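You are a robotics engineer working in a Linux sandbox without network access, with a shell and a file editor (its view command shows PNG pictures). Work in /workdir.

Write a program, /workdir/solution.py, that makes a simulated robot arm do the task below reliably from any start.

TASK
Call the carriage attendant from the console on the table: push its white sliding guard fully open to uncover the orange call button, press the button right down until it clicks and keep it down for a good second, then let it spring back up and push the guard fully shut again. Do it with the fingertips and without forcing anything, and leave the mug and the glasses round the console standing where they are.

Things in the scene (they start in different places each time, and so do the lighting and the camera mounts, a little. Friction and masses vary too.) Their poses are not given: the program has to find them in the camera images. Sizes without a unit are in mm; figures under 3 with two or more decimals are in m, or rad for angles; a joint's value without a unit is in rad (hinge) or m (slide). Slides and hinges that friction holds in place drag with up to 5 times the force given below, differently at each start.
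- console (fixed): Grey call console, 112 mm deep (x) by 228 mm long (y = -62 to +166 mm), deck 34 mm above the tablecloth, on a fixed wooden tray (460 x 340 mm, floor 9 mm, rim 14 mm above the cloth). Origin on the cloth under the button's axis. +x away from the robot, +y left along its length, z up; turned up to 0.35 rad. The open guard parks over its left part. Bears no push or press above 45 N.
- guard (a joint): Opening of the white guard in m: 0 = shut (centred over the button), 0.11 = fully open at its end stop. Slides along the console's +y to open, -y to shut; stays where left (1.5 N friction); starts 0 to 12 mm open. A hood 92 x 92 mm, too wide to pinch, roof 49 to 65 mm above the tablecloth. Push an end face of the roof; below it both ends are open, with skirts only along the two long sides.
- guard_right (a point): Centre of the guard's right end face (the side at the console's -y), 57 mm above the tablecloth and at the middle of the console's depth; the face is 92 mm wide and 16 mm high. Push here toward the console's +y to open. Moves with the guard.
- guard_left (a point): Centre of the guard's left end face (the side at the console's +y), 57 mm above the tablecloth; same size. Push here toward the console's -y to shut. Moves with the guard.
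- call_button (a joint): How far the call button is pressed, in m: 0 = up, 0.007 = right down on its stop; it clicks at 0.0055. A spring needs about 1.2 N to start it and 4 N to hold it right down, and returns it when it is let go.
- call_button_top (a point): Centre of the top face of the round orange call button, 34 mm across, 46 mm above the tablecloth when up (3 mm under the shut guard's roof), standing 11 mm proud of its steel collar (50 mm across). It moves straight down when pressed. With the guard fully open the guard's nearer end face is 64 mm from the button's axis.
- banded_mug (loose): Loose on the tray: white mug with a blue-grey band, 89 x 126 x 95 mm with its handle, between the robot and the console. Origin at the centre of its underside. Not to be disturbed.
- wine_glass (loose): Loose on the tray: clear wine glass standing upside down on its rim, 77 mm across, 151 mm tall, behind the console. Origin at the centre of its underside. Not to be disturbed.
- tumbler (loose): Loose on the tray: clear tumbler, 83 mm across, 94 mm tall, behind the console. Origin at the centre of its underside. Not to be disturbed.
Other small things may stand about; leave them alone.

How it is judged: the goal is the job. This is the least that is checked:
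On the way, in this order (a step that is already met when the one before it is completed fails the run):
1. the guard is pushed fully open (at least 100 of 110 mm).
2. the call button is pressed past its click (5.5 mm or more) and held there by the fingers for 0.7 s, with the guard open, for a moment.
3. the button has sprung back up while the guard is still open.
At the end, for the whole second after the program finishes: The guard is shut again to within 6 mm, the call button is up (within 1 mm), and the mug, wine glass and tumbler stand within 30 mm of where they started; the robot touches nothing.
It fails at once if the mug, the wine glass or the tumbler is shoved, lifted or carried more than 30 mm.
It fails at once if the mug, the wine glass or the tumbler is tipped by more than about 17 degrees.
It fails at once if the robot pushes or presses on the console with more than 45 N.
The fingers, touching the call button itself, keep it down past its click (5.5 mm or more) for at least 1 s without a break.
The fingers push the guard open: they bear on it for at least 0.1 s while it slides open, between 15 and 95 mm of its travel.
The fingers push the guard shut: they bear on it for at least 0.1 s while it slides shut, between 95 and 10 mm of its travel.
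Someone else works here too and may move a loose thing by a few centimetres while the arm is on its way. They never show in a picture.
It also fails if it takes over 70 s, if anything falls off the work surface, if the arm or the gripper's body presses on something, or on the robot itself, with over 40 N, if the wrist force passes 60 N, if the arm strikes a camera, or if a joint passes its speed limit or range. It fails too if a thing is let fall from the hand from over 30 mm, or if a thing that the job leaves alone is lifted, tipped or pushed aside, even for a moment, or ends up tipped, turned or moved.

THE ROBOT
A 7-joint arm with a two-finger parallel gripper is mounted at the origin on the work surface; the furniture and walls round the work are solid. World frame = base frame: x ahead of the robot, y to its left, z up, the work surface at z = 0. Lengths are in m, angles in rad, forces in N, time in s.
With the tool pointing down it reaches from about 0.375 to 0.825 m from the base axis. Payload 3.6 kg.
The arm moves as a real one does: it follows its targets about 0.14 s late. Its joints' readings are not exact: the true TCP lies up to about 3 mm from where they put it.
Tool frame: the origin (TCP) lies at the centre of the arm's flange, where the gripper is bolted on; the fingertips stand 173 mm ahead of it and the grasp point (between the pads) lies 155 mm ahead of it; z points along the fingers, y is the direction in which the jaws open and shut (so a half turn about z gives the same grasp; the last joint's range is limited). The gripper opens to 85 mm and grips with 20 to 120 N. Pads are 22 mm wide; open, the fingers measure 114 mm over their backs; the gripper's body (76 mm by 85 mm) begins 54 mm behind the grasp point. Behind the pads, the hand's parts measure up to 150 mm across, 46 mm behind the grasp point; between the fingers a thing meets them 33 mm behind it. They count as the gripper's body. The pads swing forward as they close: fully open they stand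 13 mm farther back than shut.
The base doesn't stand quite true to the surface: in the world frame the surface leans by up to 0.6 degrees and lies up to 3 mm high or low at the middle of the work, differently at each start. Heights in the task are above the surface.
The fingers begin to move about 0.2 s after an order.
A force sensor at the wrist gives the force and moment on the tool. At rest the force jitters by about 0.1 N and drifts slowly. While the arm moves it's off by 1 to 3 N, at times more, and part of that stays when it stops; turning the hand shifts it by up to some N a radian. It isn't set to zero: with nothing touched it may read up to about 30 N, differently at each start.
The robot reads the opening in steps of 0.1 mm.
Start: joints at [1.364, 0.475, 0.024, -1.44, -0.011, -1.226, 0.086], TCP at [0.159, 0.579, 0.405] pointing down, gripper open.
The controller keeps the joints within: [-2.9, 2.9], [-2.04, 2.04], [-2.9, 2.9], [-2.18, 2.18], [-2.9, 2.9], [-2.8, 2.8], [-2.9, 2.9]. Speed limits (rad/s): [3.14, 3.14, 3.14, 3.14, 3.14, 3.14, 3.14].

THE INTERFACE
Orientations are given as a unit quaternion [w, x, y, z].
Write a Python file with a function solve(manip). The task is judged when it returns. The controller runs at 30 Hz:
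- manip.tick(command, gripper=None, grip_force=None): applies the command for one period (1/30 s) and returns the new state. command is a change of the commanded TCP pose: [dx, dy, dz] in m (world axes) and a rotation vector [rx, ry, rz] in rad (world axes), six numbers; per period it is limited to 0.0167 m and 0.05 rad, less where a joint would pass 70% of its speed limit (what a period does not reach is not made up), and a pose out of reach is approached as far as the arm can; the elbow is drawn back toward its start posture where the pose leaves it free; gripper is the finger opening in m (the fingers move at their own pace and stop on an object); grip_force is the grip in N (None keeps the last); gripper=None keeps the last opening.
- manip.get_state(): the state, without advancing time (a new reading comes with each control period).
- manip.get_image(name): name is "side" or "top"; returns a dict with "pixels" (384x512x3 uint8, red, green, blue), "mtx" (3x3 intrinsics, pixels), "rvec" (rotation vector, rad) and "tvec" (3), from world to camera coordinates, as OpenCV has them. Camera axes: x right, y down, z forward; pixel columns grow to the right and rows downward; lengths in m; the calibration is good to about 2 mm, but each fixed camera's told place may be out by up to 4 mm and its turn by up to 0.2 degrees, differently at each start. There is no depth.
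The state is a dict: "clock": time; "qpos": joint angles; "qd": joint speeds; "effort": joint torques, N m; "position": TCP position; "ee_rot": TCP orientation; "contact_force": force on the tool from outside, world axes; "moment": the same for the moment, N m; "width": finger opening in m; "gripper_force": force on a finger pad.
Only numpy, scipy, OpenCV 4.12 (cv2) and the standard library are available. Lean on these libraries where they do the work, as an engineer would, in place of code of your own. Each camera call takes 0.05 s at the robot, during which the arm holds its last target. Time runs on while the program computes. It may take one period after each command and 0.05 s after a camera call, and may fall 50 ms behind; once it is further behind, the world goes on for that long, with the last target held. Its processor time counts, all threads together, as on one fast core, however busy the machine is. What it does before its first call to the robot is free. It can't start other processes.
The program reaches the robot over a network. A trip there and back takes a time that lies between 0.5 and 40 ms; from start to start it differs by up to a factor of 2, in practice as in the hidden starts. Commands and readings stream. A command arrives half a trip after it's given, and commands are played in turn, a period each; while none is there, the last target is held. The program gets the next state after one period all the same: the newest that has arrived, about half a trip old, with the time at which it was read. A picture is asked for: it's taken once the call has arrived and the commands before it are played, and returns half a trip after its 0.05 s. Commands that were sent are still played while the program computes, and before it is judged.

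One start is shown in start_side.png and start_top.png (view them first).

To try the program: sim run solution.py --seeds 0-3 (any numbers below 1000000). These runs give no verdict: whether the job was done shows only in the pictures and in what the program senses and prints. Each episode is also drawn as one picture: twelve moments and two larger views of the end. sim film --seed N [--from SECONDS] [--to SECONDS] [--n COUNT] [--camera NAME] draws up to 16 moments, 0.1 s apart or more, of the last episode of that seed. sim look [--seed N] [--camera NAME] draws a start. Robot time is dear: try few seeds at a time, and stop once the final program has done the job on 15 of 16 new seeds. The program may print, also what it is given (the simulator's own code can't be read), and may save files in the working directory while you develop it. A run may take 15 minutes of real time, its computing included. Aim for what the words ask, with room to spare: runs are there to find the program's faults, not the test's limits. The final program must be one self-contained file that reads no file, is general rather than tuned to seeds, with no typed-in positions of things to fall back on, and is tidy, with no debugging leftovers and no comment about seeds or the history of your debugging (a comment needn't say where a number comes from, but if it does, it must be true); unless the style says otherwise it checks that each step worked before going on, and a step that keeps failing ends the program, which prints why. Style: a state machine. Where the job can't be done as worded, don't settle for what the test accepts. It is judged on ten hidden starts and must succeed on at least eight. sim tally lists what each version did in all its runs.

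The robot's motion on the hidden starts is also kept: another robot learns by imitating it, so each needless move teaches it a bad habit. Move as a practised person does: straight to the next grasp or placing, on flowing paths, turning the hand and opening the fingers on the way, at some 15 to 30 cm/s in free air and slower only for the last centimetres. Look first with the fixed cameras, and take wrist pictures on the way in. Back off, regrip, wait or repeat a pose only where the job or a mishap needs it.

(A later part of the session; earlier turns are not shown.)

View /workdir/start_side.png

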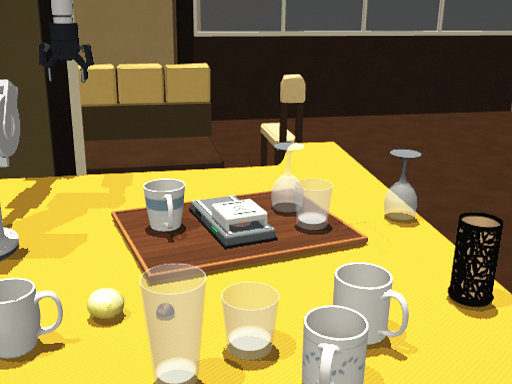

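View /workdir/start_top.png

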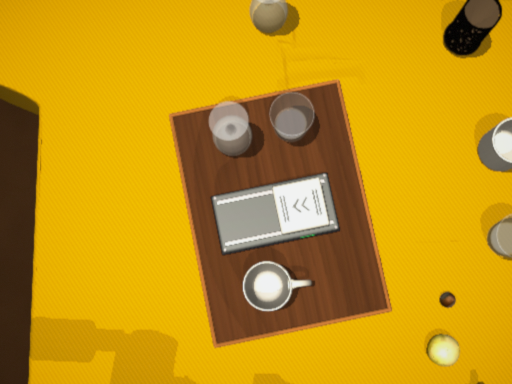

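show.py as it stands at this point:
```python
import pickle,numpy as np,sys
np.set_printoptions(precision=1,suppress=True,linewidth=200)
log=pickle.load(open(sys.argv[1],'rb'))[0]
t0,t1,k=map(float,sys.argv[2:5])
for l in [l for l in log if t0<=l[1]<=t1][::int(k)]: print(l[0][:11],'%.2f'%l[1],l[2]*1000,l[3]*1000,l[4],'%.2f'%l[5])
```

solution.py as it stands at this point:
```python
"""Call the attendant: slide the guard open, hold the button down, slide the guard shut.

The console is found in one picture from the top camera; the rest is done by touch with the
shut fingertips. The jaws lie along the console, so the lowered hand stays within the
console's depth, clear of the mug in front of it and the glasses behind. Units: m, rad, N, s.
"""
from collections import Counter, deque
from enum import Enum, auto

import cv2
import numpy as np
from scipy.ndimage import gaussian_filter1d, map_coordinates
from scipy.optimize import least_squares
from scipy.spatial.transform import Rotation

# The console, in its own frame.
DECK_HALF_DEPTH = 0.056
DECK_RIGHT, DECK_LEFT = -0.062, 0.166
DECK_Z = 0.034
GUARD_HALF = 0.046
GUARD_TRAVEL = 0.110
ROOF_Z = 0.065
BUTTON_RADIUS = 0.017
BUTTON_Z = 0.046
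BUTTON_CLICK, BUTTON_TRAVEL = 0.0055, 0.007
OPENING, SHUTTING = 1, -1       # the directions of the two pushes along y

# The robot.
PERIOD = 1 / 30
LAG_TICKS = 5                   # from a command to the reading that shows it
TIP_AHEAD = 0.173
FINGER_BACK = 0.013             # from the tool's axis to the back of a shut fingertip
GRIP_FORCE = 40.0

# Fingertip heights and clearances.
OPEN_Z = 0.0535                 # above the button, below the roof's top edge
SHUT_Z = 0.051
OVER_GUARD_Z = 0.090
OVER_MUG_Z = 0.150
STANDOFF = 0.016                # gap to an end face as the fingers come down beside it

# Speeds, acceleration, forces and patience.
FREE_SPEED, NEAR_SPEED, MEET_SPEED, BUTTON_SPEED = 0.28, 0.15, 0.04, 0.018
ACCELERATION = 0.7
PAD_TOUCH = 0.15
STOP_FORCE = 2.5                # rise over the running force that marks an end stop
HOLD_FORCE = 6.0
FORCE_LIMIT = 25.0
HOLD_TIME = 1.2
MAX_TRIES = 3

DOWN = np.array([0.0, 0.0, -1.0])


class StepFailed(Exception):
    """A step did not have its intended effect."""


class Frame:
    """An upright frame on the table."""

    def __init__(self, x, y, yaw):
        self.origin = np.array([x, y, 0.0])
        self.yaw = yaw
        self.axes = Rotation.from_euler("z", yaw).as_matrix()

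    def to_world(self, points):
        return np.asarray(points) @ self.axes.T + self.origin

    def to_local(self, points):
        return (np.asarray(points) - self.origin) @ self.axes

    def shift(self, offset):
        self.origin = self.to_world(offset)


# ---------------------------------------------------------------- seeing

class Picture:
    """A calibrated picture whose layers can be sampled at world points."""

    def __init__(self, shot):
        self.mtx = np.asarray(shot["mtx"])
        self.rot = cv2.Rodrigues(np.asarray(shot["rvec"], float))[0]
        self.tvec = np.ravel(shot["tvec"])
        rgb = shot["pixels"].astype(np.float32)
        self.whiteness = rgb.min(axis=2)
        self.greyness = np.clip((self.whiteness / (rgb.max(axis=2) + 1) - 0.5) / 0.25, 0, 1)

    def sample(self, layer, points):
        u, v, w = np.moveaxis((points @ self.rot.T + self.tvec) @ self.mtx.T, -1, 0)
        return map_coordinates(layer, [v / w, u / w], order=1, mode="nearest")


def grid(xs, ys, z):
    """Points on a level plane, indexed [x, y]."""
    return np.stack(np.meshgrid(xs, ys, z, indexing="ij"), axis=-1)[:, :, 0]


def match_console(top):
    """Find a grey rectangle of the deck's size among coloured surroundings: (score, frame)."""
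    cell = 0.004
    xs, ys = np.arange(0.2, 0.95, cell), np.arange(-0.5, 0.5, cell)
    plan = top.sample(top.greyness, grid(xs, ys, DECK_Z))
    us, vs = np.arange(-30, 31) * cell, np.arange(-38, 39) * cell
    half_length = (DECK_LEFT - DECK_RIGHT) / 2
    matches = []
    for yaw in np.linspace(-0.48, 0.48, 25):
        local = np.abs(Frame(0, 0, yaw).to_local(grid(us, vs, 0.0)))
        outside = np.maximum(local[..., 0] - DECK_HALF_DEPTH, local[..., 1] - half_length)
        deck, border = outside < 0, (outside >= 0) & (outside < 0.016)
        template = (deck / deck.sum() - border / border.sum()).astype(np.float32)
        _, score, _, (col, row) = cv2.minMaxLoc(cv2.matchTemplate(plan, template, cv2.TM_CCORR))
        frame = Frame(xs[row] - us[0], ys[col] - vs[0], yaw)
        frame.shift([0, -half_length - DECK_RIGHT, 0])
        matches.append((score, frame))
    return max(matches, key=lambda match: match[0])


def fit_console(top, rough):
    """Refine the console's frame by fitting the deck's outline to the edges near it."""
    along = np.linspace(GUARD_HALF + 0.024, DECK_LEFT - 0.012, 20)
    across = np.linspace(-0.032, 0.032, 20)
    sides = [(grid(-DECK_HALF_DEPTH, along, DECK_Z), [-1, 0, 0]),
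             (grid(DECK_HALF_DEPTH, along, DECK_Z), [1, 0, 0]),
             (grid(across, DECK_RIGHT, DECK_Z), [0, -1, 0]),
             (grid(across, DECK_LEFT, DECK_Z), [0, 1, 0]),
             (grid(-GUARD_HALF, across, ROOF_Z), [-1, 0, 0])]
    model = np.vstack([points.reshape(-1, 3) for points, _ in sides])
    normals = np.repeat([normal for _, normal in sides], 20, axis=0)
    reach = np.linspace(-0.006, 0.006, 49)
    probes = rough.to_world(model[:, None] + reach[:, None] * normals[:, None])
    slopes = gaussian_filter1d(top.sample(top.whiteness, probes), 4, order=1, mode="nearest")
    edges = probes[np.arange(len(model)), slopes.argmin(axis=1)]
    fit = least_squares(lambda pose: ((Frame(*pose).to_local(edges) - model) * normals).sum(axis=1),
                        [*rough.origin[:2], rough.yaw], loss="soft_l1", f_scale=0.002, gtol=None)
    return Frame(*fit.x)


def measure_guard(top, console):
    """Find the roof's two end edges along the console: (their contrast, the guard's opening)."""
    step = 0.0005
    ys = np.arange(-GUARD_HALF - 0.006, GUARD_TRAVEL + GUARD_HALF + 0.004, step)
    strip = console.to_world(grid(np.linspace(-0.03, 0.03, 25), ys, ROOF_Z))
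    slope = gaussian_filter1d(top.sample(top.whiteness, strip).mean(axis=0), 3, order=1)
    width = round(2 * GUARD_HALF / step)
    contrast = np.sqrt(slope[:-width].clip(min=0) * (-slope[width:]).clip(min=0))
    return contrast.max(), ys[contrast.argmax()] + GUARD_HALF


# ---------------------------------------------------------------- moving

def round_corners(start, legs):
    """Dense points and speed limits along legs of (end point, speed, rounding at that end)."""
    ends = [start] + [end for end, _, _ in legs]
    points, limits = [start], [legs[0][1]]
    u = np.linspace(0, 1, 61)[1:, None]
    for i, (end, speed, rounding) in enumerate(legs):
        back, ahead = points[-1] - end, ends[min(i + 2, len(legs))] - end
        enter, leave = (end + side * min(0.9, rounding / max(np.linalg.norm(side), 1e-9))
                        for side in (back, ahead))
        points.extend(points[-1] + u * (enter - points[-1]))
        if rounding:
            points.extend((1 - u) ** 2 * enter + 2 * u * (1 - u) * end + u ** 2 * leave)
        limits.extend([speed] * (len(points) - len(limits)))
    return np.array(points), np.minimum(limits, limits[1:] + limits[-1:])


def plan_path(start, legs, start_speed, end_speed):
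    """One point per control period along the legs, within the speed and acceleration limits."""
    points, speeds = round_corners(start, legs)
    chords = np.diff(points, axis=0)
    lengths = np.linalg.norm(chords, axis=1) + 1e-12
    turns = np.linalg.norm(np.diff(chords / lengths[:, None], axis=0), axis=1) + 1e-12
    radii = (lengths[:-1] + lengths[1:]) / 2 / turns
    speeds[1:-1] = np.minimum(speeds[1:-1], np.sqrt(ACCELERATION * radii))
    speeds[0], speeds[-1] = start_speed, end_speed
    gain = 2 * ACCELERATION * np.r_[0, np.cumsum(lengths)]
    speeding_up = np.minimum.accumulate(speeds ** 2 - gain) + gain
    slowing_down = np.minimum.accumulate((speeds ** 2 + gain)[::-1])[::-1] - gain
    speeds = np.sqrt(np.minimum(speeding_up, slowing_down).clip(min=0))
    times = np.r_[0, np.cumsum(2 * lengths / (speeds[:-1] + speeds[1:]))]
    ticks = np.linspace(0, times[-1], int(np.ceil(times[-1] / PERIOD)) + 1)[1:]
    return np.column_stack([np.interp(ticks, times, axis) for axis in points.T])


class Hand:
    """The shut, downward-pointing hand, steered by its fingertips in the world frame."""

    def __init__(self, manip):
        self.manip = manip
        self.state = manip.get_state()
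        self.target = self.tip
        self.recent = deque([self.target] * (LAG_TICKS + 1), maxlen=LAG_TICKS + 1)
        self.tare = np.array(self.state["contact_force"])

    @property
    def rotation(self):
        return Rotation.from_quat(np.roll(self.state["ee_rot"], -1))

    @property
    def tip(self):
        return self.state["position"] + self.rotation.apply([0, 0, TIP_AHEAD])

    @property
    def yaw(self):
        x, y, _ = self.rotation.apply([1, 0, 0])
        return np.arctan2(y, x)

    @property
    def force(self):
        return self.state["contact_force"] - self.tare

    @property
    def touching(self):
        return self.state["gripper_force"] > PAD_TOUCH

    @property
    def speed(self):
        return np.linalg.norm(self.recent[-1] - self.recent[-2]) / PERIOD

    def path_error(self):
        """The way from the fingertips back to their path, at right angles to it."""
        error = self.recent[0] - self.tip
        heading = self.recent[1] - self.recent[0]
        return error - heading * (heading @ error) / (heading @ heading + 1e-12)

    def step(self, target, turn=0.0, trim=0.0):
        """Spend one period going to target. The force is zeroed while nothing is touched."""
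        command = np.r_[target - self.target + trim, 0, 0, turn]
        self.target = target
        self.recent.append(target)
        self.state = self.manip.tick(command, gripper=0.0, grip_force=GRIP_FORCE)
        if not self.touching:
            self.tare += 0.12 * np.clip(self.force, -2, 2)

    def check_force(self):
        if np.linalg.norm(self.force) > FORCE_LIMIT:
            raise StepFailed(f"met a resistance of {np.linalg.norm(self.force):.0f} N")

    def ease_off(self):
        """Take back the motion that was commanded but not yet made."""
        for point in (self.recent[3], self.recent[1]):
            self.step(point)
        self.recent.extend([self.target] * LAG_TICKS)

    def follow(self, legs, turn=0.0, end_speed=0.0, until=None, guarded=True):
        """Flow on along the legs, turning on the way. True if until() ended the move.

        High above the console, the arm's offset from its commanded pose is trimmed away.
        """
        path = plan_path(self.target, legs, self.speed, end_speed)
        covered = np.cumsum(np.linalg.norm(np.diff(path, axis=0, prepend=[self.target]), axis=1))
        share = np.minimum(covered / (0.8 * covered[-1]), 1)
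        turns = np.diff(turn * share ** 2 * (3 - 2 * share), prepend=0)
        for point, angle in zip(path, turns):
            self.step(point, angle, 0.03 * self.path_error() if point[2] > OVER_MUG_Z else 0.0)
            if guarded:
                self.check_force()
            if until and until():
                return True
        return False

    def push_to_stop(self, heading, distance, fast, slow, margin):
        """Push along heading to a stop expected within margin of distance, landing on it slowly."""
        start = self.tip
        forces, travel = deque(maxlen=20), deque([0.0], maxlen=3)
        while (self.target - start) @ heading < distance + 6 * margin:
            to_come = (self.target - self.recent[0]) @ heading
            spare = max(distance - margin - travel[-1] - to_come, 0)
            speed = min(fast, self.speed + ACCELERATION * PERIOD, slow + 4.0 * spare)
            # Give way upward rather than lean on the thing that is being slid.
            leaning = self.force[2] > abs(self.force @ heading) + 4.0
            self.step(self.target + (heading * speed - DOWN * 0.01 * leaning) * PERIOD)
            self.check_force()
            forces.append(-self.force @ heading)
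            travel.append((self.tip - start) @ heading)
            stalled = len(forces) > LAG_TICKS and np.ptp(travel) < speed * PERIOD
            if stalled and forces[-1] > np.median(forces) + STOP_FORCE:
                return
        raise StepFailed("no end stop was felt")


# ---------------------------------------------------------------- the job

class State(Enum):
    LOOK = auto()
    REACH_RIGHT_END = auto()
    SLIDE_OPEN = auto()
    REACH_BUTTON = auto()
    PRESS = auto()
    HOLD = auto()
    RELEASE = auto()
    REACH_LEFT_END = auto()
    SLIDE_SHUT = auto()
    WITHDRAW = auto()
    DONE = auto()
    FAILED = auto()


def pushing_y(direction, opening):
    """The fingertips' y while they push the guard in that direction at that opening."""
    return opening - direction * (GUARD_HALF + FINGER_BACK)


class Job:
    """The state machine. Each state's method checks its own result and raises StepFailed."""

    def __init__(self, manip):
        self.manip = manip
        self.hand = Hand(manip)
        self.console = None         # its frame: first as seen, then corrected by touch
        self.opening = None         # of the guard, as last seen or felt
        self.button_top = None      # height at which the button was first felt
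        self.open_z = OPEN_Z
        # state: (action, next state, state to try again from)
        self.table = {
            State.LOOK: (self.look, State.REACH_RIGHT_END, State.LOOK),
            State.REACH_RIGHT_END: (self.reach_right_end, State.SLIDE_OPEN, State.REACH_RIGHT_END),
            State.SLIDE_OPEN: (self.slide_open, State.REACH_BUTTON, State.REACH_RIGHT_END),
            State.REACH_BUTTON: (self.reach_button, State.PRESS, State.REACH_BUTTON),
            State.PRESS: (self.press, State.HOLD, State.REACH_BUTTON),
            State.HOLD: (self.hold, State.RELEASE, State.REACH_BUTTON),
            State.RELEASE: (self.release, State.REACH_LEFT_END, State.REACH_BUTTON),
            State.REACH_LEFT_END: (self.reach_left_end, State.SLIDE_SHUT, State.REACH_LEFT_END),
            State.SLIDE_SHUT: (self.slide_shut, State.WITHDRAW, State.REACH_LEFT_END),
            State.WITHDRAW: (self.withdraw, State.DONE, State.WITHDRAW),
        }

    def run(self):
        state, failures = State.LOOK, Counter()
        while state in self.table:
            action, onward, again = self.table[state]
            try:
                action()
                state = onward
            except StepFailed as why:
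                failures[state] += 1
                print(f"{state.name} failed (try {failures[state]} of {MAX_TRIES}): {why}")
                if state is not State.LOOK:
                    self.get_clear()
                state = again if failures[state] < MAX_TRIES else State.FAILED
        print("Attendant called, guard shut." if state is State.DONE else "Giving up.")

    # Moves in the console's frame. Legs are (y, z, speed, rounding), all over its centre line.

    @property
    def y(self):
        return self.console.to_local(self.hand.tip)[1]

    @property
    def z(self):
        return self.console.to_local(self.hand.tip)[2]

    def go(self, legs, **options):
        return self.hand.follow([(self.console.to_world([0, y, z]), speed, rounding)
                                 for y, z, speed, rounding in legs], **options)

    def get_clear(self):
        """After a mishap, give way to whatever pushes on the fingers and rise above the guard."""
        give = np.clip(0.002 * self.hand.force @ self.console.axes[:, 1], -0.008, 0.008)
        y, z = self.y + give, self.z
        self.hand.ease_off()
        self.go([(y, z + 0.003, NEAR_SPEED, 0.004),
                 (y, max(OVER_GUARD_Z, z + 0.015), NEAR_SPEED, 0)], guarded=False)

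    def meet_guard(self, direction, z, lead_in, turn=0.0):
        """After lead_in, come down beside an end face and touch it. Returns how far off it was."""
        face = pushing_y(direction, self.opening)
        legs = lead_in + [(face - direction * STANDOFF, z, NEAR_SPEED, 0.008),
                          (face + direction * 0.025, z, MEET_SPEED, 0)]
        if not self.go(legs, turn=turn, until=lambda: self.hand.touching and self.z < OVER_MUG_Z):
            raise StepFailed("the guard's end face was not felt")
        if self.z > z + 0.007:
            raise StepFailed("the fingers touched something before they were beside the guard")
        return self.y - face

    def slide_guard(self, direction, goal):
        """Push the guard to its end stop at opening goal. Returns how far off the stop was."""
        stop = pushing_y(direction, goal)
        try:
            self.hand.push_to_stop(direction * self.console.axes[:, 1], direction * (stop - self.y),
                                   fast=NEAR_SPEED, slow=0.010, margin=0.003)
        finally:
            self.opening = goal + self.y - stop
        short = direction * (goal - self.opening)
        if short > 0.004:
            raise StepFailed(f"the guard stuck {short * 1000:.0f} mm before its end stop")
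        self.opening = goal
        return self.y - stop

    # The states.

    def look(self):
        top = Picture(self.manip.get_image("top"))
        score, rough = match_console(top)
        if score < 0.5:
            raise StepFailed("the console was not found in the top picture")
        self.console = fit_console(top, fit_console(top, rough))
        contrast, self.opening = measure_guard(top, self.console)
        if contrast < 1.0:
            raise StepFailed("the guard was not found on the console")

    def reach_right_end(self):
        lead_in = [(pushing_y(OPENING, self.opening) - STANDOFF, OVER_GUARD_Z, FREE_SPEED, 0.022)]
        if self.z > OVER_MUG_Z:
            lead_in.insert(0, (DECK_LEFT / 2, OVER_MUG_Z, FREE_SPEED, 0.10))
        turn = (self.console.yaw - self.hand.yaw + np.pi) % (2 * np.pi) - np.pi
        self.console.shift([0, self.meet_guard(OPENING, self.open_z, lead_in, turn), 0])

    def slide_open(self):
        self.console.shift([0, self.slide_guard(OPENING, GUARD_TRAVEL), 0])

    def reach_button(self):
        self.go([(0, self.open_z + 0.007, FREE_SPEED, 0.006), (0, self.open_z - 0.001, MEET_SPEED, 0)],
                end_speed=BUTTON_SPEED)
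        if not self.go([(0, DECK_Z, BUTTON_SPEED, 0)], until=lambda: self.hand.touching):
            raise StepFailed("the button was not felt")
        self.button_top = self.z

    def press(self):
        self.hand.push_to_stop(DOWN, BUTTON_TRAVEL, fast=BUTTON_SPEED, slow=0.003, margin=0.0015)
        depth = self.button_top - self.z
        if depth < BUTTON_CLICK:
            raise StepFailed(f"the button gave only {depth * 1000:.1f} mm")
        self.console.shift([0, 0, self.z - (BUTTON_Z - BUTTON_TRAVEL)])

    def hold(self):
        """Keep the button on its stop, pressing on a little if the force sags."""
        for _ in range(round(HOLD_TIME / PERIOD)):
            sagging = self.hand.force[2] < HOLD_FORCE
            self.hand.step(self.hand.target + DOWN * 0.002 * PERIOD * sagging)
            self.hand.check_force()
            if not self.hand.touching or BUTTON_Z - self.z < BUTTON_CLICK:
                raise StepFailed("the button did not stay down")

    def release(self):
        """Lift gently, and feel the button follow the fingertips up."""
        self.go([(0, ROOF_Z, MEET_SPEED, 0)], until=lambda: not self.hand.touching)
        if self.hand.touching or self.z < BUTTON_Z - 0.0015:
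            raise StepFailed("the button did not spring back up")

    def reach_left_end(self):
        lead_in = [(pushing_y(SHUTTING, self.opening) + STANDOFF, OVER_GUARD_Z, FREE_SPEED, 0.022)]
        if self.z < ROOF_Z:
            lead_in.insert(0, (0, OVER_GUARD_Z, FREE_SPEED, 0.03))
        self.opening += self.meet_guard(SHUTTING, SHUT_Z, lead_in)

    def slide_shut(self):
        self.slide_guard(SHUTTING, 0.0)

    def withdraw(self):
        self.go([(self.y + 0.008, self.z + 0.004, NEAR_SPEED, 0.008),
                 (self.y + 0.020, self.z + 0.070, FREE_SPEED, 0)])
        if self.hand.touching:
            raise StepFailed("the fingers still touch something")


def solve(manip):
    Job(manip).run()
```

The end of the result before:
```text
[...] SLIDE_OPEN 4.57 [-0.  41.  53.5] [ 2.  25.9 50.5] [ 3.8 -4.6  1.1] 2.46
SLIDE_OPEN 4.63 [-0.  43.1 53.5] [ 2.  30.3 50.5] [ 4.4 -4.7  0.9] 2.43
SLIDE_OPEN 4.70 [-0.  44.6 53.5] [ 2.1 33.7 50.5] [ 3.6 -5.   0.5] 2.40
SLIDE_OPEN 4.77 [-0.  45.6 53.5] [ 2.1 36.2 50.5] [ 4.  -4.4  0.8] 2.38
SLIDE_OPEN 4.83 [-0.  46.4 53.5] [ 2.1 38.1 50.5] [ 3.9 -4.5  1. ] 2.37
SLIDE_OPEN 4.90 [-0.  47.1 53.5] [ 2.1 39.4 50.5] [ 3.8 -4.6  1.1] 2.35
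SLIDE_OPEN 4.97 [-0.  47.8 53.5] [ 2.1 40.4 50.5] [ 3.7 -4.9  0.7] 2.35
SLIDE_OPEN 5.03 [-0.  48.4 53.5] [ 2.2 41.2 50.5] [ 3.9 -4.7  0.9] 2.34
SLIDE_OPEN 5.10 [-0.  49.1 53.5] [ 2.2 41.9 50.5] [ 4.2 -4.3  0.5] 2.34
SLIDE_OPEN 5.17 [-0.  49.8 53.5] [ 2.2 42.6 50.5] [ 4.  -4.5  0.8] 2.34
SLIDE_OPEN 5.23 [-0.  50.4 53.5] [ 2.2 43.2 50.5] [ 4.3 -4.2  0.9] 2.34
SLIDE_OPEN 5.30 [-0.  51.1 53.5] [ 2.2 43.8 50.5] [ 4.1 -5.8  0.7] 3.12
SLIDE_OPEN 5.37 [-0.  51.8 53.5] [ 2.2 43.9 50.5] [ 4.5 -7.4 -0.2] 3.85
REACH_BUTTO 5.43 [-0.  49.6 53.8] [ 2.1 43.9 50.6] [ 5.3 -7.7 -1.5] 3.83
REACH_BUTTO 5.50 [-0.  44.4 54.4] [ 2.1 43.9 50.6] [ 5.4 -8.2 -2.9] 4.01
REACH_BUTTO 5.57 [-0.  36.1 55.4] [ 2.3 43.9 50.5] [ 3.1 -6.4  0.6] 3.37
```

```bash
cd /workdir; cat > v3.py <<'E'
from solution import *
import pickle,glob
def rect(shot,f,z):
    top=Picture(shot);g=f.to_world(grid(np.arange(.25,-.25,-.00125),np.arange(.25,-.15,-.00125),z))
    im=np.dstack([top.sample(shot['pixels'][...,c],g) for c in (2,1,0)]).copy()
    for x in(-.1,-.062,0,.062,.1): cv2.line(im,(0,int((.25-x)/.00125)),(320,int((.25-x)/.00125)),(0,0,255) if abs(x)==.062 else (0,200,0),1)
    cv2.line(im,(200,0),(200,400),(0,200,0),1)
    return im
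R=[]
for i in range(8):
    d=pickle.load(open(f'data/s{i}.pkl','rb'));top=Picture(d['top']);f=fit_console(top,match_console(top)[1]);R.append(rect(d['top'],f,.104))
D=[]
for n in sorted(glob.glob('data/run_*')):
    log,p,o,y,_=pickle.load(open(n,'rb'));f=Frame(*o[:2],y)
    D.append(rect(p['first'],f,.104)//2+rect(p['top'],f,.104)//2)
cv2.imwrite('z.png',np.vstack([np.hstack(R[:4]),np.hstack(R[4:]),np.hstack(D+[D[0]*0])]))
E
python3 v3.py
```

View /workdir/z.png

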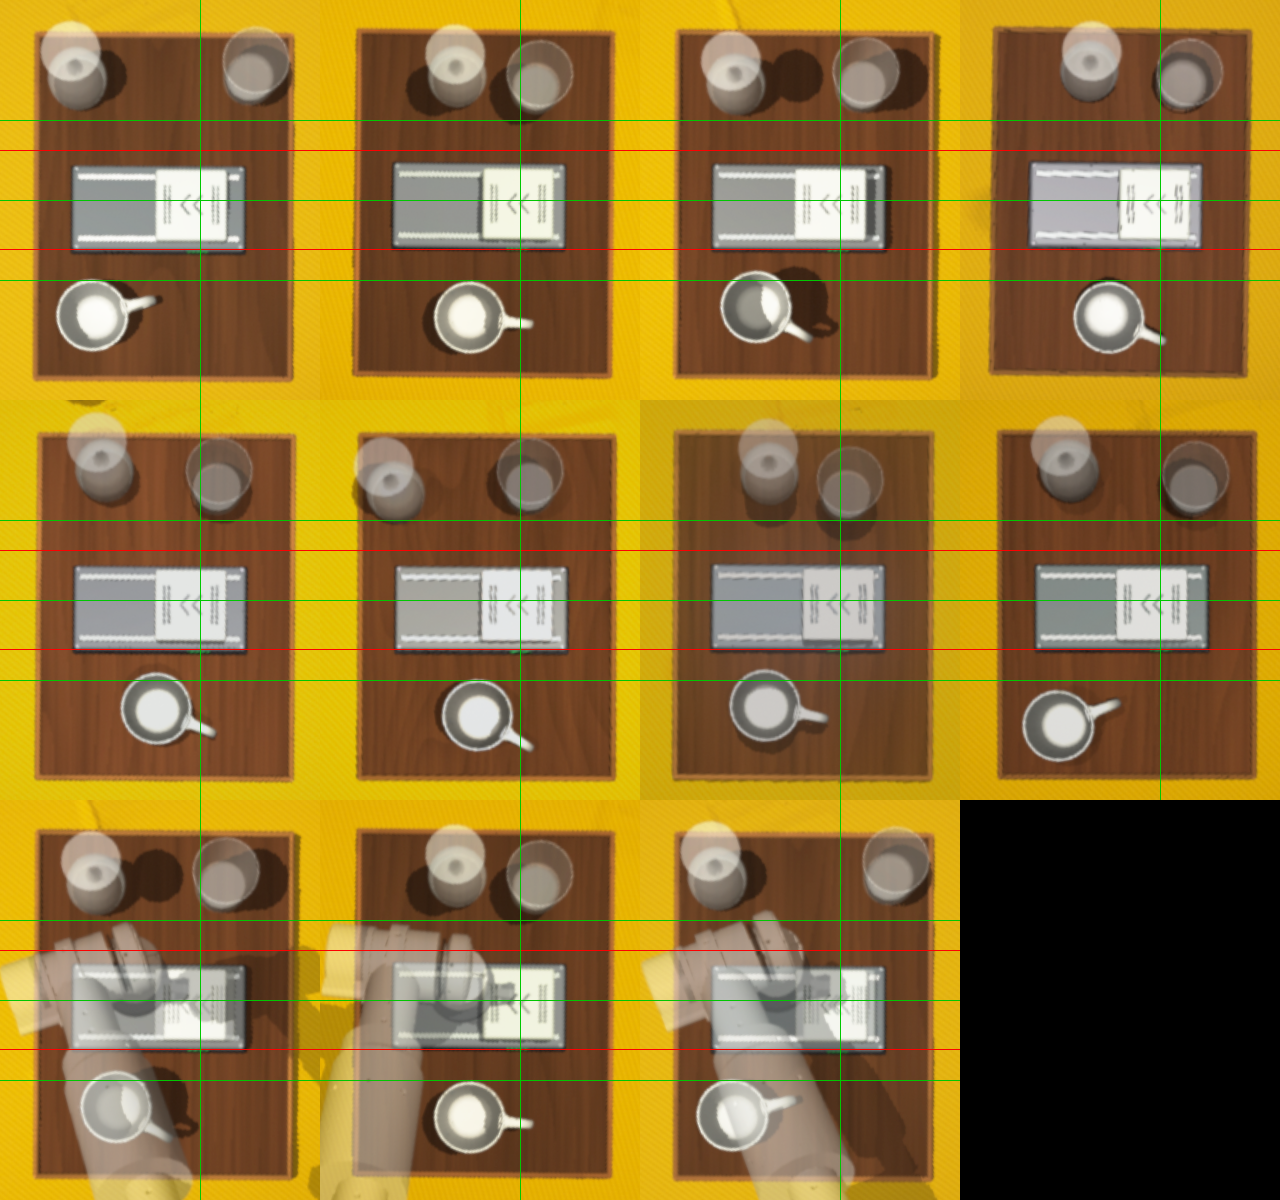

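```bash
cd /workdir; cat > edit.py <<'E'
s=open('solution.py').read()
def rep(a,b):
    global s
    assert a in s,a
    s=s.replace(a,b)
rep('''shut fingertips. The jaws lie along the console, so the lowered hand stays within the
console's depth, clear of the mug in front of it and the glasses behind. Units: m, rad, N, s.''',
'''shut fingertips. The jaws lie across the console, so the pads' flat sides push the guard, and
the lowered hand keeps to the console's centre line, between the mug and the glasses.
Units: m, rad, N, s.''')
rep("FINGER_BACK = 0.013             # from the tool's axis to the back of a shut fingertip","PAD_HALF_WIDTH = 0.011")
rep("FINGER_BACK","PAD_HALF_WIDTH")
rep("OPEN_Z = 0.0535                 # above the button, below the roof's top edge\nSHUT_Z = 0.051\n","PUSH_Z = 0.0555                 # above the button, below the roof's top edge\n")
rep("        self.open_z = OPEN_Z\n","")
rep("OPENING, self.open_z, lead_in","OPENING, lead_in")
rep("SHUTTING, SHUT_Z, lead_in","SHUTTING, lead_in")
rep("self.open_z","PUSH_Z")
rep("direction, z, lead_in","direction, lead_in")
rep("STANDOFF, z, NEAR","STANDOFF, PUSH_Z, NEAR")
rep("0.025, z, MEET","0.025, PUSH_Z, MEET")
rep("self.z > z + 0.007","self.z > PUSH_Z + 0.006")
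rep("(self.console.yaw - self.hand.yaw + np.pi) % (2 * np.pi) - np.pi","(self.console.yaw - self.hand.yaw) % np.pi - np.pi / 2")
rep('''            # Give way upward rather than lean on the thing that is being slid.
            leaning = self.force[2] > abs(self.force @ heading) + 4.0
            self.step(self.target + (heading * speed - DOWN * 0.01 * leaning) * PERIOD)
''','''            self.step(self.target + heading * speed * PERIOD)
''')
rep('''        """Keep the button on its stop, pressing on a little if the force sags."""
        for _ in range(round(HOLD_TIME / PERIOD)):
            sagging = self.hand.force[2] < HOLD_FORCE
            self.hand.step(self.hand.target + DOWN * 0.002 * PERIOD * sagging)
''','''        """Keep the button on its stop, yielding like a spring so that no force builds up."""
        rest, give = self.hand.target, 0.0
        for _ in range(round(HOLD_TIME / PERIOD)):
            give += 0.5 * (HOLD_COMPLIANCE * (self.hand.force[2] - HOLD_FORCE) - give)
            self.hand.step(rest - DOWN * give)
''')
rep("HOLD_FORCE = 6.0\n","HOLD_FORCE = 6.0\nHOLD_COMPLIANCE = 0.0003        # m per N\n")
open('solution.py','w').write(s)
E
python3 edit.py; rm data/run_*; cat solution.py dev_tail.py > dev.py; sim run dev.py --seeds 0-2; python3 show.py data/run_5469* 5.2 10 2;  python3 show.py data/run_5098* 3.8 10 3
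cat > v4.py <<'E'
from solution import *
import pickle,glob
R=[]
for n in sorted(glob.glob('data/run_*')):
    log,p,o,y,_=pickle.load(open(n,'rb'));f=Frame(*o[:2],y);t=log[-1][2]
    X,Z=np.meshgrid(np.arange(-.1,.1,.0005),np.arange(.2,-.12,-.0005))
    g=f.to_world(np.dstack([X,X*0+t[1],Z+t[2]]));P=Picture(p['side'])
    im=np.dstack([P.sample(p['side']['pixels'][...,c],g) for c in (2,1,0)]);im=(255*(im/255.)**.5).astype(np.uint8).copy()
    for x in range(0,400,40): cv2.line(im,(x,0),(x,640),(0,200,0),1)
    for z in range(0,640,40): cv2.line(im,(0,z),(400,z),(0,200,0),1)
    R.append(im)
cv2.imwrite('z.png',np.hstack(R))
E
python3 v4.py
```

View /workdir/z.png

```text
seed 0: ran (15.24 s)
  peaks (forces smoothed over 0.04 s; joint_speed as a share of its limit): {'wrist_N': 15.68, 'joint_speed': 0.19}
  printed:
    REACH_RIGHT_END t=4.0 [  1.  -49.5  55.6] Fmax 4.5 med 0.9 touch y -49.5..-49.5 z 55.6..55.6
    SLIDE_OPEN      t=5.7 [ 1.1 50.  55.2] Fmax 5.5 med 2.9 touch y -48.4..50.0 z 54.7..55.6
    REACH_BUTTON    t=7.0 [ 0.6  1.3 47.2] Fmax 5.8 med 1.0 touch y 1.3..50.0 z 47.2..55.2
    PRESS           t=7.9 [ 1.3 -1.6 40.6] Fmax 7.6 med 4.7 touch y -1.6..1.4 z 40.6..46.6
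    HOLD            t=9.1 [ 1.3 -1.6 40.4] Fmax 15.6 med 13.2 touch y -1.6..-1.6 z 40.4..40.6
    RELEASE         t=9.5 [-0.8 -3.3 47.9] Fmax 16.0 med 4.7 touch y -3.1..-1.6 z 40.4..46.4
    REACH_LEFT_END  t=11.3 [  0.5 163.8  54.3] Fmax 2.4 med 0.9 touch y 163.8..163.8 z 54.3..54.3
    SLIDE_SHUT      t=13.1 [ 1.  53.8 56.9] Fmax 6.2 med 3.6 touch y 53.8..163.0 z 54.4..57.0
    WITHDRAW        t=13.8 [  0.8  73.4 118.1] Fmax 7.7 med 0.9 touch y 53.8..53.9 z 56.9..57.0
    Attendant called, guard shut.
    run_5469_-792 yaw -0.34 open 10.0
seed 1: ran (14.94 s)
  peaks (forces smoothed over 0.04 s; joint_speed as a share of its limit): {'wrist_N': 13.62, 'joint_speed': 0.32}
  printed:
    REACH_RIGHT_END t=3.7 [  1.3 -61.9  53. ] Fmax 3.4 med 0.9 touch y -61.9..-61.9 z 53.0..53.0
    SLIDE_OPEN      t=5.7 [ 1.4 46.5 52.6] Fmax 11.5 med 6.7 touch y -61.8..46.5 z 52.1..52.9
    REACH_BUTTON    t=6.9 [ 2.4 -9.9 45.7] Fmax 13.4 med 1.0 touch y -9.9..46.5 z 45.7..52.6
    PRESS           t=7.9 [ 1.6 -9.8 38.7] Fmax 8.0 med 4.4 touch y -10.0..-9.8 z 38.7..45.1
    HOLD            t=9.1 [ 1.6 -9.8 38.6] Fmax 11.6 med 10.7 touch y -9.8..-9.7 z 38.6..38.7
    RELEASE         t=9.5 [-2.  -8.6 46.5] Fmax 11.5 med 5.1 touch y -9.8..-8.6 z 38.6..45.0
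    REACH_LEFT_END  t=11.3 [  1.4 159.9  53.4] Fmax 5.7 med 0.9 touch y 159.9..159.9 z 53.4..53.4
    SLIDE_SHUT      t=12.8 [ 0.1 50.2 52.7] Fmax 9.3 med 6.1 touch y 50.2..159.1 z 52.2..53.4
    WITHDRAW        t=13.5 [  1.2  61.7 108.9] Fmax 11.9 med 1.0 touch y 50.1..50.3 z 52.7..53.1
    Attendant called, guard shut.
    run_5298_275 yaw 0.32 open 2.0
seed 2: ran (15.49 s)
  peaks (forces smoothed over 0.04 s; joint_speed as a share of its limit): {'wrist_N': 15.42, 'joint_speed': 0.21}
  printed:
    REACH_RIGHT_END t=3.9 [  0.3 -49.4  55.9] Fmax 2.7 med 0.9 touch y -49.4..-49.4 z 55.9..55.9
    SLIDE_OPEN      t=5.6 [ 0.5 49.  55.3] Fmax 9.4 med 7.1 touch y -49.2..49.0 z 55.3..56.1
    REACH_BUTTON    t=7.0 [ 0.1 -1.6 44.2] Fmax 12.0 med 0.8 touch y -1.6..49.1 z 44.2..55.3
    PRESS           t=8.1 [ 0.3 -2.6 37.2] Fmax 8.3 med 4.6 touch y -2.6..-1.7 z 37.2..43.7
    HOLD            t=9.3 [ 0.3 -2.6 37. ] Fmax 15.4 med 13.1 touch y -2.6..-2.5 z 37.0..37.1
    RELEASE         t=9.7 [-1.5 -3.8 44.5] Fmax 15.4 med 4.4 touch y -3.7..-2.5 z 37.0..43.0
    REACH_LEFT_END  t=11.6 [ -0.3 162.7  51.4] Fmax 6.0 med 0.8 touch y 162.7..162.7 z 51.4..51.4
    SLIDE_SHUT      t=13.3 [-1.2 52.7 51.4] Fmax 9.6 med 7.5 touch y 52.7..162.0 z 51.4..51.6
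    WITHDRAW        t=14.0 [  0.   73.5 111.5] Fmax 11.4 med 1.0 touch y 52.7..52.9 z 51.4..51.7
    Attendant called, guard shut.
    run_5098_-738 yaw -0.28 open 11.0
seed 0 drawn, picture: /workdir/pics/film_16_0.png
seed 1 drawn, picture: /workdir/pics/film_16_1.png
seed 2 drawn, picture: /workdir/pics/film_16_2.png
3 run
SLIDE_OPEN 5.22 [ 0.  47.1 55.5] [ 1.1 47.  55.1] [ 1.1 -2.5  0.5] 1.26
SLIDE_OPEN 5.29 [ 0.  47.8 55.5] [ 1.1 47.6 55.1] [ 1.  -2.5  0.5] 1.26
SLIDE_OPEN 5.36 [ 0.  48.4 55.5] [ 1.1 48.2 55.1] [ 0.8 -2.3  0.8] 1.26
SLIDE_OPEN 5.42 [ 0.  49.1 55.5] [ 1.1 48.8 55.1] [ 0.8 -2.4  0.6] 1.26
SLIDE_OPEN 5.49 [ 0.  49.8 55.5] [ 1.1 49.5 55.1] [ 1.1 -2.5  1.1] 1.26
SLIDE_OPEN 5.56 [ 0.  50.4 55.5] [ 1.1 50.  55.1] [ 0.9 -2.9  1. ] 1.20
SLIDE_OPEN 5.62 [ 0.  51.1 55.5] [ 1.1 50.  55.2] [ 0.6 -2.7  0.1] 1.52
SLIDE_OPEN 5.69 [ 0.  51.8 55.5] [ 1.1 50.  55.2] [ 1.5 -4.7 -0.2] 2.42
REACH_BUTTO 5.76 [ 0.  51.4 55.6] [ 1.1 50.  55.2] [ 1.8 -5.3 -1.3] 2.66
REACH_BUTTO 5.83 [ 0.  47.9 56. ] [ 1.1 50.  55.2] [ 1.7 -5.3 -1.5] 2.69
REACH_BUTTO 5.89 [ 0.  41.5 56.8] [ 1.1 50.  55.2] [ 1.4 -5.3 -0. ] 2.65
REACH_BUTTO 5.96 [ 0.  32.3 58. ] [ 1.  50.  54.9] [ 0.9 -1.9  2.3] 1.44
REACH_BUTTO 6.03 [ 0.  20.6 59.5] [ 1.  48.1 54.8] [0.5 0.7 0.6] 0.00
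REACH_BUTTO 6.09 [ 0.  10.6 60.8] [-0.2 43.  55.8] [ 0.1  3.  -0.3] 0.00
REACH_BUTTO 6.16 [ 0.   3.4 61.7] [ 0.3 30.7 57.4] [-0.6 -0.5  0.5] 0.00
REACH_BUTTO 6.22 [ 0.  -0.8 61.3] [ 0.9 18.7 59. ] [-0.4 -1.4  0.3] 0.00
REACH_BUTTO 6.29 [ 0.  -2.8 58.5] [ 1.7  7.4 60.1] [-0.4 -1.2  0.8] 0.00
REACH_BUTTO 6.36 [ 0.  -3.  55.4] [ 1.8 -0.6 60.2] [ 0.6 -1.3  0.3] 0.00
REACH_BUTTO 6.42 [ 0.  -3.  53.8] [ 0.8 -2.1 58.9] [-0.3  0.4 -0.8] 0.00
REACH_BUTTO 6.49 [ 0.  -3.  52.6] [ 1.4 -2.7 58.1] [-0.1  0.3 -0.4] 0.00
REACH_BUTTO 6.56 [ 0.  -3.  51.5] [ 1.7 -2.8 56.8] [-0.1 -0.4 -0.1] 0.00
REACH_BUTTO 6.62 [ 0.  -3.  50.3] [ 1.6 -2.5 55.1] [-0.2  0.3  0.2] 0.00
REACH_BUTTO 6.69 [ 0.  -3.  49.1] [ 1.4 -1.9 53.3] [0.6 0.6 0.2] 0.00
REACH_BUTTO 6.76 [ 0.  -3.  47.9] [ 1.2 -1.3 51.6] [-0.1  0.   0.1] 0.00
REACH_BUTTO 6.83 [ 0.  -3.  46.7] [ 1.  -0.5 50. ] [ 0.3  0.2 -0. ] 0.00
REACH_BUTTO 6.89 [ 0.  -3.  45.5] [ 0.7  0.5 48.5] [ 0.1 -0.   0.6] 0.00
REACH_BUTTO 6.96 [ 0.  -3.  44.3] [ 0.6  1.3 47.2] [-0.1 -1.1  1.3] 0.62
PRESS 7.03 [ 0.  -3.  43.5] [ 0.6  1.2 45.9] [-0.4  1.4  1.4] 0.88
PRESS 7.09 [ 0.  -3.  42.9] [ 0.7  1.  44.7] [-1.1  2.3  2.1] 1.11
PRESS 7.16 [ 0.  -3.  42.5] [ 0.8  0.5 43.8] [-0.7  3.   2.9] 1.29
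PRESS 7.22 [ 0.  -3.  42.1] [ 1.  -0.  43.1] [-0.7  2.9  2.7] 1.42
PRESS 7.29 [ 0.  -3.  41.8] [ 1.1 -0.5 42.6] [-0.8  3.1  2.6] 1.52
PRESS 7.36 [ 0.  -3.  41.6] [ 1.1 -0.8 42.2] [-0.3  3.   3. ] 1.60
PRESS 7.42 [ 0.  -3.  41.4] [ 1.2 -1.1 41.9] [-0.7  3.2  2.9] 1.66
PRESS 7.49 [ 0.  -3.  41.2] [ 1.2 -1.3 41.6] [-0.5  3.3  3.3] 1.72
PRESS 7.56 [ 0. -3. 41.] [ 1.3 -1.4 41.4] [-0.3  3.4  3.3] 1.76
PRESS 7.62 [ 0.  -3.  40.8] [ 1.3 -1.5 41.1] [-0.6  3.6  3.1] 1.81
PRESS 7.69 [ 0.  -3.  40.6] [ 1.3 -1.6 40.9] [-0.3  4.   3.5] 1.85
PRESS 7.76 [ 0.  -3.  40.4] [ 1.3 -1.6 40.7] [-0.5  4.   3.5] 1.89
PRESS 7.83 [ 0.  -3.  40.2] [ 1.3 -1.6 40.6] [-0.7  4.1  5.5] 2.91
HOLD 7.89 [ 0.  -3.  40.2] [ 1.3 -1.6 40.6] [-0.8  4.2  7.1] 3.64
HOLD 7.96 [ 0.  -3.  40.5] [ 1.3 -1.6 40.5] [-1.4  4.1  8.5] 4.35
HOLD 8.03 [ 0.  -3.  40.8] [ 1.3 -1.6 40.5] [-1.6  4.   9.3] 4.76
HOLD 8.09 [ 0.  -3.  41.1] [ 1.3 -1.6 40.5] [-2.2  4.3 10.1] 5.11
HOLD 8.16 [ 0.  -3.  41.3] [ 1.3 -1.6 40.5] [-2.6  4.1 10.7] 5.45
HOLD 8.22 [ 0.  -3.  41.6] [ 1.3 -1.6 40.5] [-3.   4.  11.5] 5.79
HOLD 8.29 [ 0.  -3.  41.8] [ 1.3 -1.6 40.5] [-2.9  4.3 11.6] 5.90
HOLD 8.36 [ 0.  -3.  41.8] [ 1.3 -1.6 40.5] [-2.5  4.1 11.8] 5.99
HOLD 8.43 [ 0.  -3.  41.9] [ 1.3 -1.6 40.5] [-2.3  4.3 12. ] 6.11
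HOLD 8.49 [ 0. -3. 42.] [ 1.3 -1.6 40.4] [-2.2  4.3 12.2] 6.26
HOLD 8.56 [ 0. -3. 42.] [ 1.3 -1.6 40.4] [-2.2  4.5 12.9] 6.42
HOLD 8.62 [ 0.  -3.  42.2] [ 1.3 -1.6 40.4] [-2.2  4.3 13. ] 6.58
HOLD 8.69 [ 0.  -3.  42.2] [ 1.3 -1.6 40.4] [-2.4  4.5 13.4] 6.72
HOLD 8.76 [ 0.  -3.  42.3] [ 1.3 -1.6 40.4] [-2.3  4.6 13.7] 6.86
HOLD 8.82 [ 0.  -3.  42.4] [ 1.3 -1.6 40.4] [-2.3  4.4 13.8] 7.00
HOLD 8.89 [ 0.  -3.  42.5] [ 1.3 -1.6 40.4] [-2.3  4.5 14.2] 7.13
HOLD 8.96 [ 0.  -3.  42.6] [ 1.3 -1.6 40.4] [-2.   4.6 14.4] 7.26
HOLD 9.03 [ 0.  -3.  42.7] [ 1.3 -1.6 40.4] [-2.1  4.6 14.7] 7.38
RELEASE 9.09 [ 0.  -3.  43.1] [ 1.3 -1.6 40.4] [-2.3  4.6 15. ] 7.50
RELEASE 9.16 [ 0.  -3.  45.5] [ 1.3 -1.6 40.4] [-1.4  4.8 14.1] 7.17
RELEASE 9.22 [ 0.  -3.  48.2] [ 1.3 -1.6 40.6] [-0.7  3.6  4.4] 2.34
RELEASE 9.29 [ 0.  -3.  50.8] [ 1.3 -1.6 41.5] [-0.2  3.4  2.7] 1.69
RELEASE 9.36 [ 0.  -3.  53.4] [ 0.8 -2.4 43.8] [1.7 2.1 2.1] 1.24
RELEASE 9.43 [ 0. -3. 56.] [-0.3 -3.1 46.4] [1.2 0.7 1.6] 0.70
REACH_LEFT_ 9.49 [ 0. -3. 59.] [-1.1 -3.4 49.4] [-0.5 -0.1 -0.3] 0.00
REACH_LEFT_ 9.56 [ 0.  -2.9 64.6] [-1.1 -3.4 52.7] [ 0.2  0.2 -0.4] 0.00
REACH_LEFT_ 9.62 [ 0.  -1.6 73.1] [-0.6 -3.3 56.9] [ 0.8  0.4 -0. ] 0.00
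REACH_LEFT_ 9.69 [ 0.   2.1 81.2] [-0.1 -3.1 62.9] [ 0.1  0.1 -0.6] 0.00
REACH_LEFT_ 9.76 [ 0.   7.9 86.8] [ 0.7 -2.6 70.8] [ 0.2 -0.   0.3] 0.00
REACH_LEFT_ 9.82 [ 0.  16.2 90.4] [ 1.7 -1.5 78.4] [0.4 0.1 0.3] 0.00
REACH_LEFT_ 9.89 [-0.  27.7 91.6] [ 2.3  1.7 84.6] [-0.5 -1.9  0.4] 0.00
REACH_LEFT_ 9.96 [ 0.  42.3 91.6] [ 1.5 12.2 88.4] [-1.1  1.5 -0.7] 0.00
REACH_RIGHT 3.80 [  0.  -49.2  55.5] [  0.1 -55.7  57.1] [0.1 0.8 0.5] 0.00
REACH_RIGHT 3.90 [ -0.  -45.2  55.5] [  0.2 -50.4  56. ] [-0.1  0.3  0.1] 0.00
SLIDE_OPEN 4.00 [  0.  -38.8  55.5] [  0.3 -49.   56. ] [ 0.3 -4.7  0.1] 2.58
SLIDE_OPEN 4.10 [ -0.  -25.7  55.5] [  0.2 -46.5  56.1] [ 0.7 -6.5 -2.9] 2.74
SLIDE_OPEN 4.20 [  0.  -10.7  55.5] [  0.3 -37.   56. ] [ 0.1 -5.7  2.5] 2.87
SLIDE_OPEN 4.30 [ 0.   4.3 55.5] [  0.3 -23.8  55.9] [ 2.  -5.5  5. ] 2.92
SLIDE_OPEN 4.40 [ 0.  19.3 55.5] [ 0.4 -9.  55.8] [ 0.5 -5.8  4.9] 2.93
SLIDE_OPEN 4.50 [ 0.  30.9 55.5] [ 0.5  5.9 55.8] [-0.1 -4.8  6.3] 2.92
SLIDE_OPEN 4.60 [ 0.  38.5 55.5] [ 0.5 19.4 55.7] [ 1.6 -5.2  5.4] 2.85
SLIDE_OPEN 4.70 [ 0.  43.7 55.5] [ 0.5 29.9 55.6] [ 1.7 -5.5  5.5] 2.78
SLIDE_OPEN 4.80 [ 0.  46.8 55.5] [ 0.5 37.3 55.5] [ 2.  -4.6  4.5] 2.72
SLIDE_OPEN 4.90 [ 0.  48.7 55.5] [ 0.6 41.7 55.5] [ 1.8 -5.1  4.6] 2.68
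SLIDE_OPEN 5.00 [ 0.  50.  55.5] [ 0.6 44.3 55.5] [ 1.6 -4.9  4. ] 2.65
SLIDE_OPEN 5.10 [ 0.  51.  55.5] [ 0.6 45.5 55.5] [ 2.1 -5.   3.8] 2.62
SLIDE_OPEN 5.20 [ 0.  52.  55.5] [ 0.6 45.9 55.5] [ 1.7 -5.   4.1] 2.65
SLIDE_OPEN 5.30 [ 0.  53.  55.5] [ 0.6 47.  55.5] [ 1.4 -4.9  4.3] 2.64
SLIDE_OPEN 5.40 [ 0.  54.  55.5] [ 0.5 48.  55.4] [ 1.2 -4.9  4.6] 2.64
SLIDE_OPEN 5.50 [ 0.  55.  55.5] [ 0.5 49.  55.3] [ 1.1 -5.7  4.7] 3.41
SLIDE_OPEN 5.60 [ 0.  56.  55.5] [ 0.5 49.  55.3] [ 1.8 -7.6  5.3] 3.96
REACH_BUTTO 5.70 [ 0.  51.9 56. ] [ 0.4 49.1 55.3] [ 2.4 -9.5  6. ] 4.87
REACH_BUTTO 5.80 [ 0.  41.5 57.2] [ 0.4 49.  55.2] [ 1.4 -5.   5.1] 2.61
REACH_BUTTO 5.90 [ 0.  24.8 59.1] [ 0.3 48.8 54.3] [-0.6  3.7 -0.3] 0.56
REACH_BUTTO 6.00 [ 0.   9.1 61. ] [-0.9 41.8 55.5] [ 0.2  2.3 -0.6] 0.00
REACH_BUTTO 6.10 [ 0.  -0.2 61.8] [-0.3 23.4 58. ] [-0.1 -0.1 -0.4] 0.00
REACH_BUTTO 6.20 [ 0.  -3.8 58.4] [ 0.7  6.3 60.1] [ 1.   0.1 -0.5] 0.00
REACH_BUTTO 6.30 [-0.  -4.  54.5] [-0.3 -1.5 59.6] [ 0.6  0.4 -1.2] 0.00
REACH_BUTTO 6.40 [-0.  -4.  52.6] [ 0.1 -4.1 58.5] [-0.3 -0.6  0.1] 0.00
REACH_BUTTO 6.50 [-0.  -4.  50.9] [ 0.4 -3.5 56. ] [-0.1 -0.2 -0.3] 0.00
REACH_BUTTO 6.60 [-0.  -4.  49.1] [ 0.3 -2.5 53.4] [-0.3 -0.5 -0.2] 0.00
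REACH_BUTTO 6.70 [-0.  -4.  47.3] [ 0.1 -1.1 51. ] [ 0.4  0.5 -0.3] 0.00
REACH_BUTTO 6.80 [-0.  -4.  45.5] [-0.2  0.7 48.8] [0.4 0.8 0. ] 0.00
REACH_BUTTO 6.90 [-0.  -4.  43.7] [-0.1 -0.3 46.8] [-0.2 -0.1  0.2] 0.00
REACH_BUTTO 7.00 [-0. -4. 42.] [ 0.  -1.4 44.9] [0.1 0.1 0. ] 0.00
PRESS 7.10 [-0.  -4.  40.6] [ 0.1 -1.7 43.1] [-0.7  1.4  1.6] 0.76
PRESS 7.20 [-0.  -4.  39.7] [ 0.1 -1.9 41.5] [-0.6  1.8  2.3] 1.06
PRESS 7.30 [-0. -4. 39.] [ 0.2 -2.1 40.4] [-0.8  2.4  2.7] 1.29
PRESS 7.40 [-0.  -4.  38.6] [ 0.2 -2.2 39.5] [-1.2  2.7  2.9] 1.45
PRESS 7.50 [-0.  -4.  38.3] [ 0.2 -2.4 39. ] [-1.1  2.9  3.2] 1.55
PRESS 7.60 [-0. -4. 38.] [ 0.3 -2.4 38.6] [-1.2  3.1  3.4] 1.63
PRESS 7.70 [-0.  -4.  37.7] [ 0.3 -2.5 38.3] [-1.2  3.4  3.2] 1.70
PRESS 7.80 [-0.  -4.  37.4] [ 0.3 -2.5 37.9] [-1.3  3.2  3.5] 1.76
PRESS 7.90 [-0.  -4.  37.1] [ 0.3 -2.6 37.6] [-1.5  3.2  3.4] 1.82
PRESS 8.00 [-0.  -4.  36.8] [ 0.3 -2.6 37.3] [-0.9  3.5  3.8] 1.88
PRESS 8.10 [-0.  -4.  36.5] [ 0.3 -2.6 37.2] [-1.7  3.7  7.2] 3.45
HOLD 8.20 [-0.  -4.  37.1] [ 0.3 -2.6 37.1] [-2.4  4.   9.3] 4.56
HOLD 8.30 [-0.  -4.  37.6] [ 0.3 -2.6 37.1] [-3.1  4.1 10.3] 5.07
HOLD 8.40 [-0.  -4.  37.8] [ 0.3 -2.6 37.1] [-3.7  4.1 10.9] 5.47
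HOLD 8.50 [-0.  -4.  38.1] [ 0.4 -2.6 37.1] [-3.9  4.1 11.4] 5.75
HOLD 8.60 [-0.  -4.  38.2] [ 0.3 -2.5 37. ] [-3.5  4.  11.7] 5.84
HOLD 8.70 [-0.  -4.  38.3] [ 0.3 -2.5 37. ] [-3.3  4.1 12.1] 6.02
HOLD 8.80 [-0.  -4.  38.3] [ 0.3 -2.5 37. ] [-3.5  4.2 12.4] 6.26
HOLD 8.90 [-0.  -4.  38.6] [ 0.3 -2.5 37. ] [-3.3  4.3 12.7] 6.50
HOLD 9.00 [-0.  -4.  38.6] [ 0.3 -2.5 37. ] [-3.2  4.3 13.2] 6.67
HOLD 9.10 [-0.  -4.  38.7] [ 0.3 -2.6 37. ] [-3.2  4.4 13.6] 6.85
HOLD 9.20 [-0.  -4.  38.9] [ 0.3 -2.6 37. ] [-3.3  4.4 14.1] 7.05
HOLD 9.30 [-0. -4. 39.] [ 0.3 -2.6 37. ] [-3.1  4.3 14.3] 7.21
RELEASE 9.40 [-0.  -4.  41.9] [ 0.3 -2.5 37. ] [-2.6  4.6 14.4] 7.24
RELEASE 9.50 [-0.  -4.  45.9] [ 0.3 -2.6 37.5] [-0.5  3.3  3.1] 1.82
RELEASE 9.60 [-0.  -4.  49.8] [-0.  -3.2 40.4] [2.1 0.9 2.1] 1.23
RELEASE 9.70 [-0.  -4.  53.8] [-1.5 -3.8 44.5] [ 0.9 -0.3  0.1] 0.00
REACH_LEFT_ 9.80 [ 0.  -3.9 61.1] [-1.8 -3.7 49.3] [ 0.  -0.3 -0.3] 0.00
REACH_LEFT_ 9.90 [-0.  -1.  74.1] [-1.1 -3.4 55.8] [-0.1 -0.2 -0.4] 0.00
REACH_LEFT_ 10.00 [ 0.   6.8 83.4] [-0.3 -3.  66.6] [-0.9  0.2  1. ] 0.00
```

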